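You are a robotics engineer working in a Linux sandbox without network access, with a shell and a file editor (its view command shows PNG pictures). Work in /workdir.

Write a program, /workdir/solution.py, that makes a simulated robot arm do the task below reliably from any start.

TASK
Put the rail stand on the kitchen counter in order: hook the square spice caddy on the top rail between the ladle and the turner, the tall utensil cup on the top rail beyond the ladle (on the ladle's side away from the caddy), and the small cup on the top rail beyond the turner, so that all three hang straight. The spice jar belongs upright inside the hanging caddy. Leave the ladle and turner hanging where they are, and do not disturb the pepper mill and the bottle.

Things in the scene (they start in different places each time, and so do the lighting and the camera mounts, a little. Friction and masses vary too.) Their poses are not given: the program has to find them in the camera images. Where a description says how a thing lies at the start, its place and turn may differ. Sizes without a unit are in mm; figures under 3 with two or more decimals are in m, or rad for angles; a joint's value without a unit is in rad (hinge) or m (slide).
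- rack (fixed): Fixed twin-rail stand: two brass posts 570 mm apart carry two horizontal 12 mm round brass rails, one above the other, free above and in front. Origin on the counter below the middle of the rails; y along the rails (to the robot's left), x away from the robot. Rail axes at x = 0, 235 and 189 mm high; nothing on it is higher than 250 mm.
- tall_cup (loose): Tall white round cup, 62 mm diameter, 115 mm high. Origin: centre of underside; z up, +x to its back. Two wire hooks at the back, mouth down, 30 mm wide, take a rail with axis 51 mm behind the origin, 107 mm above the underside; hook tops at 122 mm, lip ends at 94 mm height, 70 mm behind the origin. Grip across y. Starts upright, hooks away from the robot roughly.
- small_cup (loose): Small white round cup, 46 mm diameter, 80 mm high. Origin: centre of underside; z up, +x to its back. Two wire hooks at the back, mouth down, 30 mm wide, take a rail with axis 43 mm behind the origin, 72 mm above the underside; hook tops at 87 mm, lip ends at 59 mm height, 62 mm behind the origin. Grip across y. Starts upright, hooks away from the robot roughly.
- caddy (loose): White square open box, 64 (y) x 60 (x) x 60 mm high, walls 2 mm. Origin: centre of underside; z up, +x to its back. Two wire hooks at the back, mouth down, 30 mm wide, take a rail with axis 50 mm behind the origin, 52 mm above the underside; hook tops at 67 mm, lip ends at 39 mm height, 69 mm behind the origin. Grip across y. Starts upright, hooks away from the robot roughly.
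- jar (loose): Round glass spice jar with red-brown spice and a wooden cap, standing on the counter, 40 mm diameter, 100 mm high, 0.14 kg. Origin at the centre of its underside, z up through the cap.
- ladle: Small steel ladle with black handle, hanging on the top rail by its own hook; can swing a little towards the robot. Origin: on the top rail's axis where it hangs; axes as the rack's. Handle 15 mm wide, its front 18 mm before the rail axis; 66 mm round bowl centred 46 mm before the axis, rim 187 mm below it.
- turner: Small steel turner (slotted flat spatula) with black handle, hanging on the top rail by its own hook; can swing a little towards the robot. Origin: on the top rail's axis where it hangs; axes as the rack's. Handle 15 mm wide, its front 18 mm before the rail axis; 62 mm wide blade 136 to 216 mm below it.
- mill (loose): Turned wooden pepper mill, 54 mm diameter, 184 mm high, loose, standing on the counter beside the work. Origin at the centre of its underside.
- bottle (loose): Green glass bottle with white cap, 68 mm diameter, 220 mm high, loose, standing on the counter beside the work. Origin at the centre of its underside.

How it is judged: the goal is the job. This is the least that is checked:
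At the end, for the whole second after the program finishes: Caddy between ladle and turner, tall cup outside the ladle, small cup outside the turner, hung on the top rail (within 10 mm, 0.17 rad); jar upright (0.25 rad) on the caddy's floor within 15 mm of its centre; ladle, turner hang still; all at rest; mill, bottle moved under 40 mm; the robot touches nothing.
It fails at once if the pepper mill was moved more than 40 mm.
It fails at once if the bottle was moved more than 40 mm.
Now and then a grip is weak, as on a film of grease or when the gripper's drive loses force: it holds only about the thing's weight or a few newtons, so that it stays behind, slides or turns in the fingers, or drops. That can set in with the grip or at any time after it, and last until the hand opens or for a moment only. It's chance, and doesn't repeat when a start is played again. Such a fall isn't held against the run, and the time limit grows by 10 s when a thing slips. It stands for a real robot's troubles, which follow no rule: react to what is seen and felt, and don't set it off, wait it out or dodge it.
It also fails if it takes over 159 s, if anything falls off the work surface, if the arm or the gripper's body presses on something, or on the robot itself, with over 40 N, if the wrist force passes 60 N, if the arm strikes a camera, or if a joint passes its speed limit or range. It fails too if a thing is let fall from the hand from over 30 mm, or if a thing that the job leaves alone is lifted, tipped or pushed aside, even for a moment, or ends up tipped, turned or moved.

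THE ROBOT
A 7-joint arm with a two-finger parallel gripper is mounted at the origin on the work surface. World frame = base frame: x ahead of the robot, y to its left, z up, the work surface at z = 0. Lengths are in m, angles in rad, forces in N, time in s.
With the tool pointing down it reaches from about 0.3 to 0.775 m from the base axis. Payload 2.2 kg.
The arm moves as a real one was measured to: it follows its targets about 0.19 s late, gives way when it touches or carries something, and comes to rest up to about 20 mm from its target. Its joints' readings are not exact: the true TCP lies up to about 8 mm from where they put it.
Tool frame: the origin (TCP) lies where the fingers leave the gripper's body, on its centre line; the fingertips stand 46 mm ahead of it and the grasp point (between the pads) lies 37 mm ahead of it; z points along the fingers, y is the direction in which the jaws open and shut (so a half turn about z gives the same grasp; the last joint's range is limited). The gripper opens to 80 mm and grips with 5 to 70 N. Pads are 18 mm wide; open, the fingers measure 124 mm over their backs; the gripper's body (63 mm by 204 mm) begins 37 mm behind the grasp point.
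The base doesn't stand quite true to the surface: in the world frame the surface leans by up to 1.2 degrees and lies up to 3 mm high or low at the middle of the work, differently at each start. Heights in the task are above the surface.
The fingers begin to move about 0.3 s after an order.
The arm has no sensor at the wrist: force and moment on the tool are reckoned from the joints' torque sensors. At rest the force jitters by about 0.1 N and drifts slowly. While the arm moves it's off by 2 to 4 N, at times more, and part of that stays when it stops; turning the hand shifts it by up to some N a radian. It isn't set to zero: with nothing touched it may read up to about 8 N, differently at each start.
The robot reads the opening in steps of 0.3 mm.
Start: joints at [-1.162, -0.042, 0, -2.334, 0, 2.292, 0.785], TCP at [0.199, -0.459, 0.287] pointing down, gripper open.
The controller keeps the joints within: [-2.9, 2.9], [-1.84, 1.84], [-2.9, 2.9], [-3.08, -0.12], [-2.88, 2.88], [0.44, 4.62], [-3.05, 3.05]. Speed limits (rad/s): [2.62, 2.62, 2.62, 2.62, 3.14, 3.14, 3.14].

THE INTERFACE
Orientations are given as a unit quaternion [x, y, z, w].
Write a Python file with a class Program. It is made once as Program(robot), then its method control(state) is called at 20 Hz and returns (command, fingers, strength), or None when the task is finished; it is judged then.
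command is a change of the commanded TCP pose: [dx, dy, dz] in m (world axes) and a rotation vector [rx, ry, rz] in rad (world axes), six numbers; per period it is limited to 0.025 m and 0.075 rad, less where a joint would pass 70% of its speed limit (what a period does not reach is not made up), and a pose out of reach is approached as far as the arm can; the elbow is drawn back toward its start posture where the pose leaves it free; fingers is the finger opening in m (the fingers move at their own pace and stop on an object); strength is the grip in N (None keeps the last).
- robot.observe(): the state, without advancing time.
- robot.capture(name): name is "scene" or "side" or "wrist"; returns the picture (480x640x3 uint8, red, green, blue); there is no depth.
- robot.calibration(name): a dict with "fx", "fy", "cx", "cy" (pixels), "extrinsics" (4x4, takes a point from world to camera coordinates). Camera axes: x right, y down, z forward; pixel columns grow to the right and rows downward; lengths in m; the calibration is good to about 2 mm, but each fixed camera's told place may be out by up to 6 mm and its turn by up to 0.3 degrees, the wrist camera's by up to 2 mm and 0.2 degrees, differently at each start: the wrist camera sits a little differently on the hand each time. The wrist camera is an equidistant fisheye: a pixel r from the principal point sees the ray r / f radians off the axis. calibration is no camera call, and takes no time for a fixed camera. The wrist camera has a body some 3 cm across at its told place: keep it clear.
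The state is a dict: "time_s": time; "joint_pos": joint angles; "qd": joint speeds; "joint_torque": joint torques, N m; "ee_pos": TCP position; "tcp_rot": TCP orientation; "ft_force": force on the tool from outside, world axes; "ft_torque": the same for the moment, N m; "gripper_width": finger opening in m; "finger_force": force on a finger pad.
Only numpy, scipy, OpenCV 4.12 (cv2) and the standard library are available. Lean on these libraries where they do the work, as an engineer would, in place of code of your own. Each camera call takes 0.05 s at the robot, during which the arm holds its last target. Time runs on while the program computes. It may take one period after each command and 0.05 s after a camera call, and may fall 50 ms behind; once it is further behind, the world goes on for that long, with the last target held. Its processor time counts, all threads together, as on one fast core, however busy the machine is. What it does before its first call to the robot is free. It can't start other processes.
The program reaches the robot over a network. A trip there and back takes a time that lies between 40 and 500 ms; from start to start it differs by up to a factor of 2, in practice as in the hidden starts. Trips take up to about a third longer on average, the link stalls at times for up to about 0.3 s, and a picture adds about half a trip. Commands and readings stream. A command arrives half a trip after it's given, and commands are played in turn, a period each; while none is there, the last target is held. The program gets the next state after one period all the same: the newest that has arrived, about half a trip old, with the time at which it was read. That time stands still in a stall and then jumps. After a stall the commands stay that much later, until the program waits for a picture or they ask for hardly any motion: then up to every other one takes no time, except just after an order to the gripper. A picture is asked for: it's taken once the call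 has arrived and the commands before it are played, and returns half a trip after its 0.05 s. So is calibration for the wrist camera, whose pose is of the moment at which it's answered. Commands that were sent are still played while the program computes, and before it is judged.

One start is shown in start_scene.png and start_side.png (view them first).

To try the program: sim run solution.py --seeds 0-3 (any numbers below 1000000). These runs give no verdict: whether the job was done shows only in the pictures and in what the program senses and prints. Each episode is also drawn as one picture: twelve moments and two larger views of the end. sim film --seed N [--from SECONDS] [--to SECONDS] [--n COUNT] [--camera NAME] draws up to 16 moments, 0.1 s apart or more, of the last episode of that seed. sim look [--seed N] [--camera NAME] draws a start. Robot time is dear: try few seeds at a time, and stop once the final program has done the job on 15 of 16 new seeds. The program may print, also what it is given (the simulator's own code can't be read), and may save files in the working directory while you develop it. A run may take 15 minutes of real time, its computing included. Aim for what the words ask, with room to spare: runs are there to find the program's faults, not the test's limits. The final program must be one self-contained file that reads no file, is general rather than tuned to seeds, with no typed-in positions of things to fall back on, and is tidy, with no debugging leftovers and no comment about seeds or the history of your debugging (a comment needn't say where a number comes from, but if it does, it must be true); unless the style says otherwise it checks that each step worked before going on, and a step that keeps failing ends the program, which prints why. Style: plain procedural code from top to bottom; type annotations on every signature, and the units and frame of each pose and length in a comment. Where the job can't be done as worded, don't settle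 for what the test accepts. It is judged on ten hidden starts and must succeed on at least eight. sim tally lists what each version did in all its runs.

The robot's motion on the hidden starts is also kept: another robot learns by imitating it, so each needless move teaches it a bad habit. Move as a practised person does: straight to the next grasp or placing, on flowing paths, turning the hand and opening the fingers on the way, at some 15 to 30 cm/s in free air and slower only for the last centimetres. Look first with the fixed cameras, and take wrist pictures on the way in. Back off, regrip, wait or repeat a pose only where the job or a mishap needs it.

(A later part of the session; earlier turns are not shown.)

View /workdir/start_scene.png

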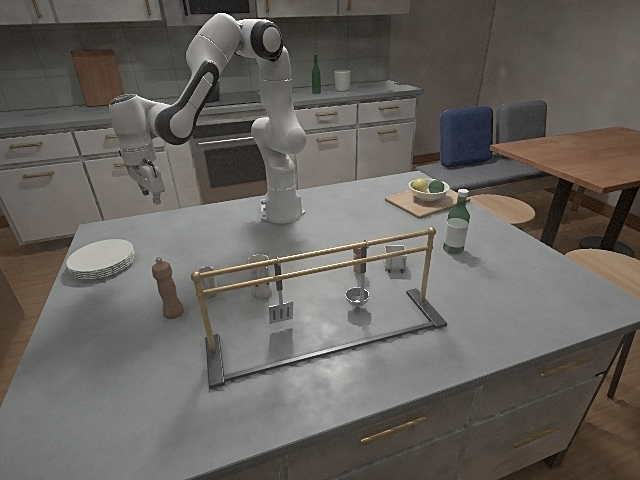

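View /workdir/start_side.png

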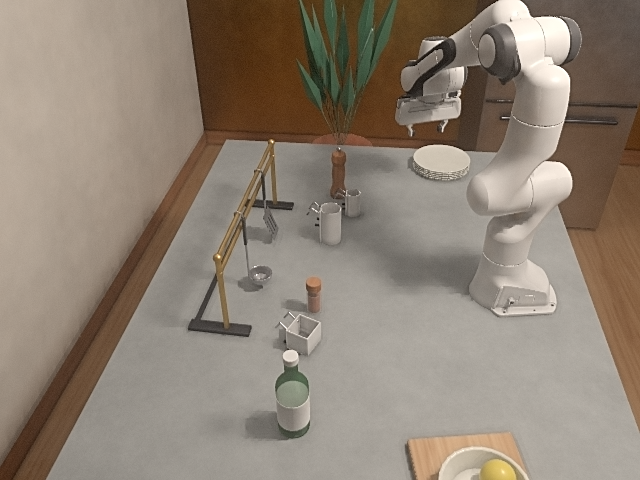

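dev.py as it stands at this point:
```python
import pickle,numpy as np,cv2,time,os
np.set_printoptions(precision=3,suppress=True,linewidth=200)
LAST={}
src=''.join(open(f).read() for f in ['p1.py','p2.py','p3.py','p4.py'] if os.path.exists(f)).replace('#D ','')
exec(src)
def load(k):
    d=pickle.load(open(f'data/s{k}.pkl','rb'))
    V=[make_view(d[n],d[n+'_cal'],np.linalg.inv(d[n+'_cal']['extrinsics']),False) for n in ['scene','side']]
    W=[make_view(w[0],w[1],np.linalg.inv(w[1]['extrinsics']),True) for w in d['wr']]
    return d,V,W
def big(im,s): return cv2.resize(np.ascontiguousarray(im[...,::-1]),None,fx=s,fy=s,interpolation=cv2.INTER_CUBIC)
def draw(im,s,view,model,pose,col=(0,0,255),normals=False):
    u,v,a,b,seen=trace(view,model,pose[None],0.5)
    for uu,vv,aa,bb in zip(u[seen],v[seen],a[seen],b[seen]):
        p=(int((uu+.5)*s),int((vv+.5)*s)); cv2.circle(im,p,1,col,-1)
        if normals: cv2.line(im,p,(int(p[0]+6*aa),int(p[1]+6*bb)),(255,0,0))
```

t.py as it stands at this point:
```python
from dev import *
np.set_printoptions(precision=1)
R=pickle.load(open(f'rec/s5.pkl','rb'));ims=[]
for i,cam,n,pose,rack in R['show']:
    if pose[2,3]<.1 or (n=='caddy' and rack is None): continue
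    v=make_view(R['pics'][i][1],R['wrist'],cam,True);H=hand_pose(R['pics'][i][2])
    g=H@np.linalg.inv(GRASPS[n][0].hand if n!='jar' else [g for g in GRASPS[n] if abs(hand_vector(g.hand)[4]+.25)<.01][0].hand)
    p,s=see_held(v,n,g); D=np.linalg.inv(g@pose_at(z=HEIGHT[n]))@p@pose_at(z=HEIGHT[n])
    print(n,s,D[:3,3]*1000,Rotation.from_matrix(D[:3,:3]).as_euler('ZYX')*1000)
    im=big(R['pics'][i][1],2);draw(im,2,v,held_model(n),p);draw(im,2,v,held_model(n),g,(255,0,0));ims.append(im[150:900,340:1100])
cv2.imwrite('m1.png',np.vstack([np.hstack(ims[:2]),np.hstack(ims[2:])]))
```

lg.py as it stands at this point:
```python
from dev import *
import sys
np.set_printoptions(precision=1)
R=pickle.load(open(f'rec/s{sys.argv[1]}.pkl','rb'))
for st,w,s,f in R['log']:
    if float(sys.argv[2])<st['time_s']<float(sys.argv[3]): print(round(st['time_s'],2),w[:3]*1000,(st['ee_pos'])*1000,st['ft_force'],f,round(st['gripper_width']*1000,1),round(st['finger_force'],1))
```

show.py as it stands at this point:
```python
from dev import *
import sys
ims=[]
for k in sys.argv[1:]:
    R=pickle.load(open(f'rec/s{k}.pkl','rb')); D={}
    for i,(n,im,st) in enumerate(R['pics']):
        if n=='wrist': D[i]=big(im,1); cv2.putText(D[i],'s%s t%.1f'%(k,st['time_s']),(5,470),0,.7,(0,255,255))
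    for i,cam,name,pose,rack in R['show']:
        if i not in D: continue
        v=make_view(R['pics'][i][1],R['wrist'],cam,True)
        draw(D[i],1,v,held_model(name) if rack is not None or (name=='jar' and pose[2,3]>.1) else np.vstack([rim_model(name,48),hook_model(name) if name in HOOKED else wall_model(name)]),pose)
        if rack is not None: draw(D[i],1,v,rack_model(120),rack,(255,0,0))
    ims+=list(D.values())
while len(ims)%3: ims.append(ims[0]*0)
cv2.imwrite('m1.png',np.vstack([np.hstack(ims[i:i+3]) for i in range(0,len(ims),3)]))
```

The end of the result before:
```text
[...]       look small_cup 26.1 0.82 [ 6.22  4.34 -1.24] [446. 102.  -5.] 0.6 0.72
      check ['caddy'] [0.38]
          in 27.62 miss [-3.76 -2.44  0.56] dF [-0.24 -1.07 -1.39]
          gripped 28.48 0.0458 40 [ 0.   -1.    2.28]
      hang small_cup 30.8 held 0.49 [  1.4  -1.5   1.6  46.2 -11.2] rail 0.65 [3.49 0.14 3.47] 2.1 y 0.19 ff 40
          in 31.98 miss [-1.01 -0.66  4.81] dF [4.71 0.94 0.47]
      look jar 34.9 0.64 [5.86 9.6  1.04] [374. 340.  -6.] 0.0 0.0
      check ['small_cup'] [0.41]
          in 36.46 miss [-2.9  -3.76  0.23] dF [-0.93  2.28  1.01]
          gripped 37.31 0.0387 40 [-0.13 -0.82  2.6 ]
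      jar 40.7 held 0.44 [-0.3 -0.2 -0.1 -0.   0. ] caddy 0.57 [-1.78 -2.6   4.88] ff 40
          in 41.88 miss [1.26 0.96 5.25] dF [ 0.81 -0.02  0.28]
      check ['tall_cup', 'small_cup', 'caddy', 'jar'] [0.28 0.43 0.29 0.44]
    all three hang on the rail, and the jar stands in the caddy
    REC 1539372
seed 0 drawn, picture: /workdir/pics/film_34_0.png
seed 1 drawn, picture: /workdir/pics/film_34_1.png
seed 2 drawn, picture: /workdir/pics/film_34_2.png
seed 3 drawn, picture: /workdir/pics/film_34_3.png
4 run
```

View /workdir/pics/film_34_3.png

```bash
cd /workdir; cat > t.py <<'E'
from dev import *
ims=[]
for k in (2,3,1):
  R=pickle.load(open(f'rec/s{k}.pkl','rb'))
  for i,cam,n,pose,rack in R['show']:
    if rack is None: continue
    v=make_view(R['pics'][i][1],R['wrist'],cam,True)
    im=big(R['pics'][i][1],1.5);draw(im,1.5,v,rack_model(60),rack,(255,0,0));im=im[:320].copy()
    cv2.putText(im,'%d %s z%.0f cam%s'%(k,n,rack[2,3]*1000,(apply(np.linalg.inv(rack),cam[:3,3])*1000).round()),(5,310),0,.7,(0,255,255));ims.append(im)
cv2.imwrite('m1.png',np.vstack([np.hstack(ims[i:i+2]) for i in range(0,10,2)]))
E
python3 t.py; python3 lg.py 0 17.4 19.7
```

View /workdir/m1.png

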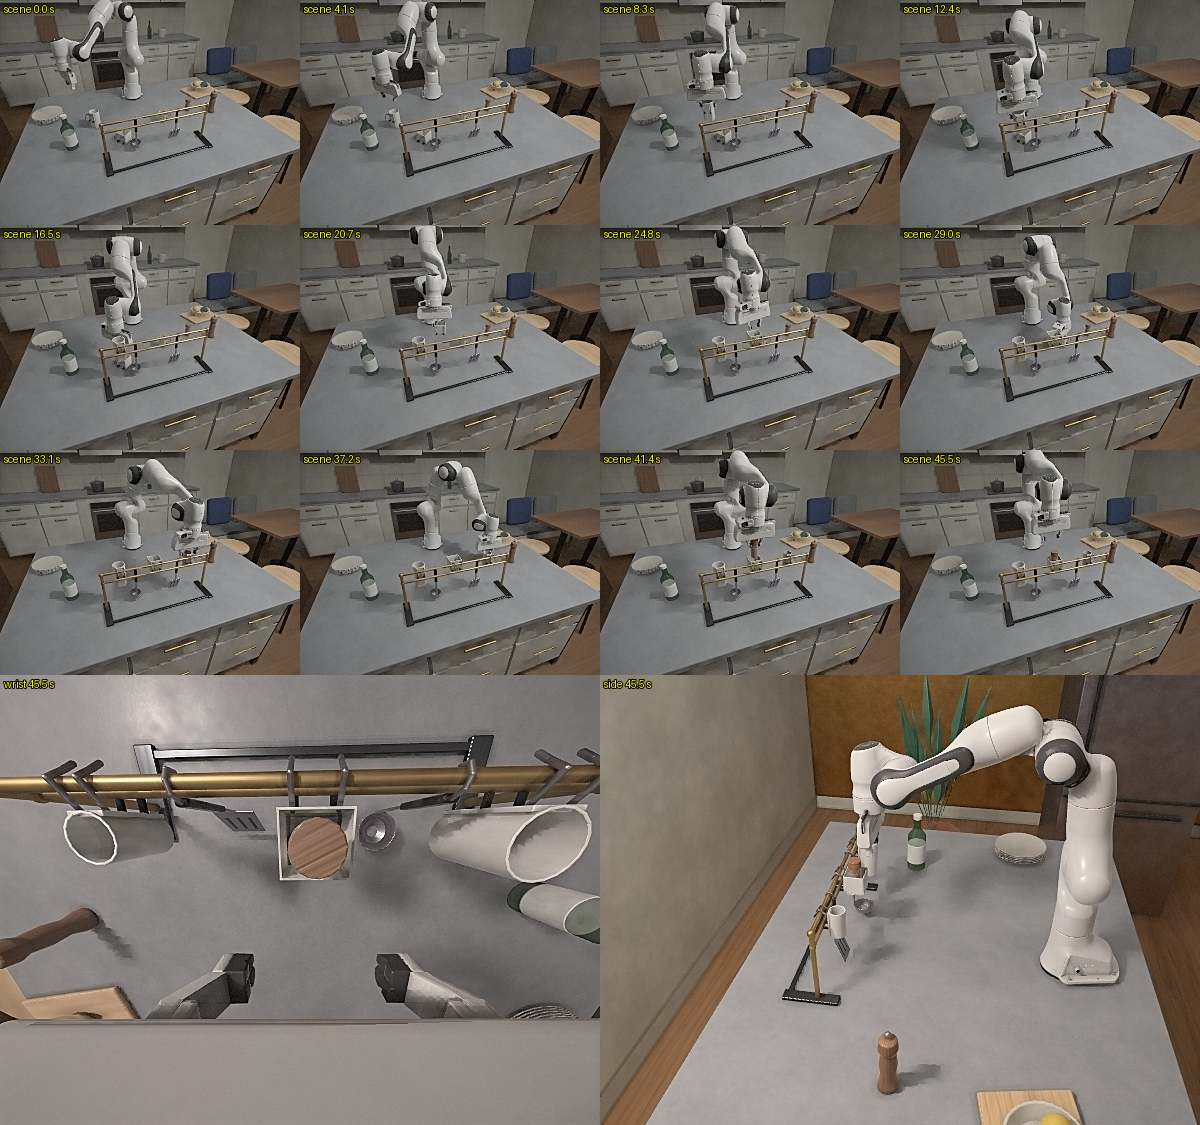

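```text
17.43 [ 533.6 -102.8   94.1] [ 533.1 -102.6   95.3] [-7.5 -4.  -3.8] 0.0 54.6 0.0
17.47 [ 533.6 -102.8   94.1] [ 533.1 -102.6   95.3] [-7.9 -4.7 -4. ] 0.0 50.6 0.0
17.52 [ 533.6 -102.8   94.1] [ 533.1 -102.5   95.3] [-7.7 -5.1 -4.9] 0.0 46.0 40.3
17.56 [ 533.6 -102.8   94.7] [ 533.1 -102.5   95.3] [-8.1 -5.  -5.2] 0.0 45.8 40.0
17.63 [ 533.6 -102.8   96. ] [ 533.1 -102.5   95.3] [-8.3 -4.8 -5.2] 0.0 45.8 40.0
17.68 [ 533.6 -102.7   98.8] [ 533.1 -102.5   95.3] [-8.4 -4.9 -4.9] 0.0 45.8 40.0
17.73 [ 533.6 -102.9   97.5] [ 533.2 -102.5   95.3] [-8.6 -4.5 -4.9] 0.0 46.0 17.1
17.74 [ 533.5 -103.2   97.5] [ 533.2 -102.6   95.3] [-9.  -4.3 -4.8] 0.0 46.3 14.2
17.82 [ 533.5 -103.4   96.6] [ 533.2 -102.6   95.3] [-8.8 -3.8 -4.9] 0.0 46.6 9.3
17.86 [ 533.5 -103.4   95.8] [ 533.2 -102.6   95.3] [-8.9 -3.6 -5.2] 0.0 46.6 9.2
17.93 [ 533.5 -103.4   95.3] [ 533.3 -102.6   95.4] [-8.7 -3.9 -5.4] 0.0 46.6 9.2
17.97 [ 533.5 -103.4   95.3] [ 533.5 -102.6   95.5] [-8.3 -4.  -5.2] 0.072 46.6 9.2
18.02 [ 533.5 -103.4   95.3] [ 533.9 -102.7   95.8] [-7.1 -3.7 -4.4] 0.072 46.6 9.2
18.06 [ 533.5 -103.4   95.3] [ 534.2 -102.8   96. ] [-6.6 -3.2 -3.8] 0.072 46.3 9.2
18.11 [ 533.5 -103.4   95.3] [ 534.3 -103.1   96.1] [-6.4 -3.6 -3.6] 0.072 44.8 9.2
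18.18 [ 533.5 -103.4   95.3] [ 534.3 -103.3   96.1] [-6.3 -2.6 -4.7] 0.072 44.8 9.1
18.23 [ 533.5 -103.4   95.3] [ 534.2 -103.4   96.1] [-7.1 -3.1 -4.7] 0.072 44.8 9.2
18.27 [ 533.5 -103.4   95.3] [ 534.2 -103.4   96.1] [-7.1 -2.9 -4.7] 0.072 44.8 9.2
18.32 [ 533.5 -103.4   95.3] [ 534.2 -103.4   96.1] [-6.9 -3.3 -4.7] 0.072 44.8 9.2
18.38 [ 533.5 -103.4   95.3] [ 534.2 -103.4   96.1] [-7.  -3.2 -4.7] 0.072 44.8 9.2
18.38 [ 533.5 -103.4   95.3] [ 534.2 -103.4   96.1] [-7.  -3.2 -4.7] 0.072 44.8 9.2
18.48 [ 533.5 -103.4   95.3] [ 534.2 -103.4   96.1] [-6.9 -3.2 -4.5] 0.072 45.0 0.1
18.52 [ 533.5 -103.4   95.3] [ 534.2 -103.5   96.1] [-6.8 -3.6 -3.8] 0.072 48.1 0.0
18.57 [ 533.5 -103.4   95.3] [ 534.2 -103.6   96.1] [-6.8 -3.3 -4.1] 0.0 51.6 0.0
18.61 [ 533.5 -103.4   95.3] [ 534.2 -103.7   96.1] [-7.  -3.6 -4.4] 0.0 55.7 0.0
18.67 [ 533.5 -103.4   95.3] [ 534.1 -103.8   96.1] [-7.4 -3.  -4.7] 0.0 61.2 0.0
18.73 [ 533.5 -103.4   95.3] [ 534.1 -103.9   96.1] [-7.8 -3.1 -4.8] 0.0 67.0 0.0
18.77 [ 533.5 -103.4   95.3] [ 534.1 -104.    96.1] [-7.6 -3.  -5.1] 0.0 70.3 0.0
18.82 [ 533.5 -103.4   95.3] [ 534.1 -104.    96.1] [-7.6 -3.  -4.9] 0.0 71.3 0.0
18.84 [ 533.5 -103.4   95.3] [ 534.1 -104.    96.1] [-7.6 -3.1 -5. ] 0.0 71.6 0.0
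18.91 [ 533.5 -103.4   95.3] [ 534.1 -104.    96.1] [-7.  -3.5 -4.8] 0.0 71.9 0.0
18.98 [ 533.5 -103.4   95.3] [ 534.1 -104.    96.1] [-7.2 -3.6 -4.9] 0.0 71.9 0.0
19.03 [ 533.5 -103.4   95.3] [ 534.1 -104.    96.1] [-7.  -3.6 -4.9] 0.0 72.1 0.0
19.06 [ 533.5 -103.4   95.3] [ 534.1 -104.    96.1] [-6.9 -3.7 -4.9] 0.0 72.1 0.0
19.13 [ 533.5 -103.4   95.3] [ 534.1 -104.    96.1] [-6.7 -3.5 -4.9] 0.0 71.3 0.0
19.14 [ 533.5 -103.4   95.3] [ 534.1 -104.    96.1] [-7.  -3.5 -4.9] 0.0 70.8 0.0
19.23 [ 533.5 -103.4   95.3] [ 534.1 -104.    96.1] [-6.7 -3.2 -4.8] 0.0 64.3 0.0
19.27 [ 533.5 -103.4   95.3] [ 534.1 -104.    96.1] [-6.9 -3.2 -4.9] 0.0 60.5 0.0
19.32 [ 533.5 -103.4   95.3] [ 534.1 -104.    96.1] [-7.1 -3.2 -5.1] 0.0 55.4 0.0
19.36 [ 533.5 -103.4   95.3] [ 534.1 -104.1   96.1] [-7.5 -3.5 -5.4] 0.0 51.4 0.0
19.43 [ 533.5 -103.4   95.3] [ 534.1 -104.    96.1] [-7.3 -4.5 -5.3] 0.0 44.8 6.2
19.48 [ 533.5 -103.4   95.9] [ 534.1 -104.1   96.1] [-7.1 -3.1 -5.3] 0.0 44.5 40.0
19.53 [ 533.5 -103.4   97.3] [ 534.1 -104.    96.1] [-6.9 -3.1 -5.1] 0.0 44.5 40.0
19.58 [ 533.5 -103.4  100. ] [ 534.1 -104.    96.1] [-6.7 -2.8 -4.9] 0.0 44.5 40.0
19.63 [ 533.6 -103.3  104.1] [ 534.1 -104.    96.1] [-6.7 -2.7 -4.6] 0.0 44.5 40.0
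19.68 [ 533.7 -103.   109.8] [ 534.1 -104.    96.1] [-6.9 -2.8 -4.3] 0.0 44.5 40.0
```

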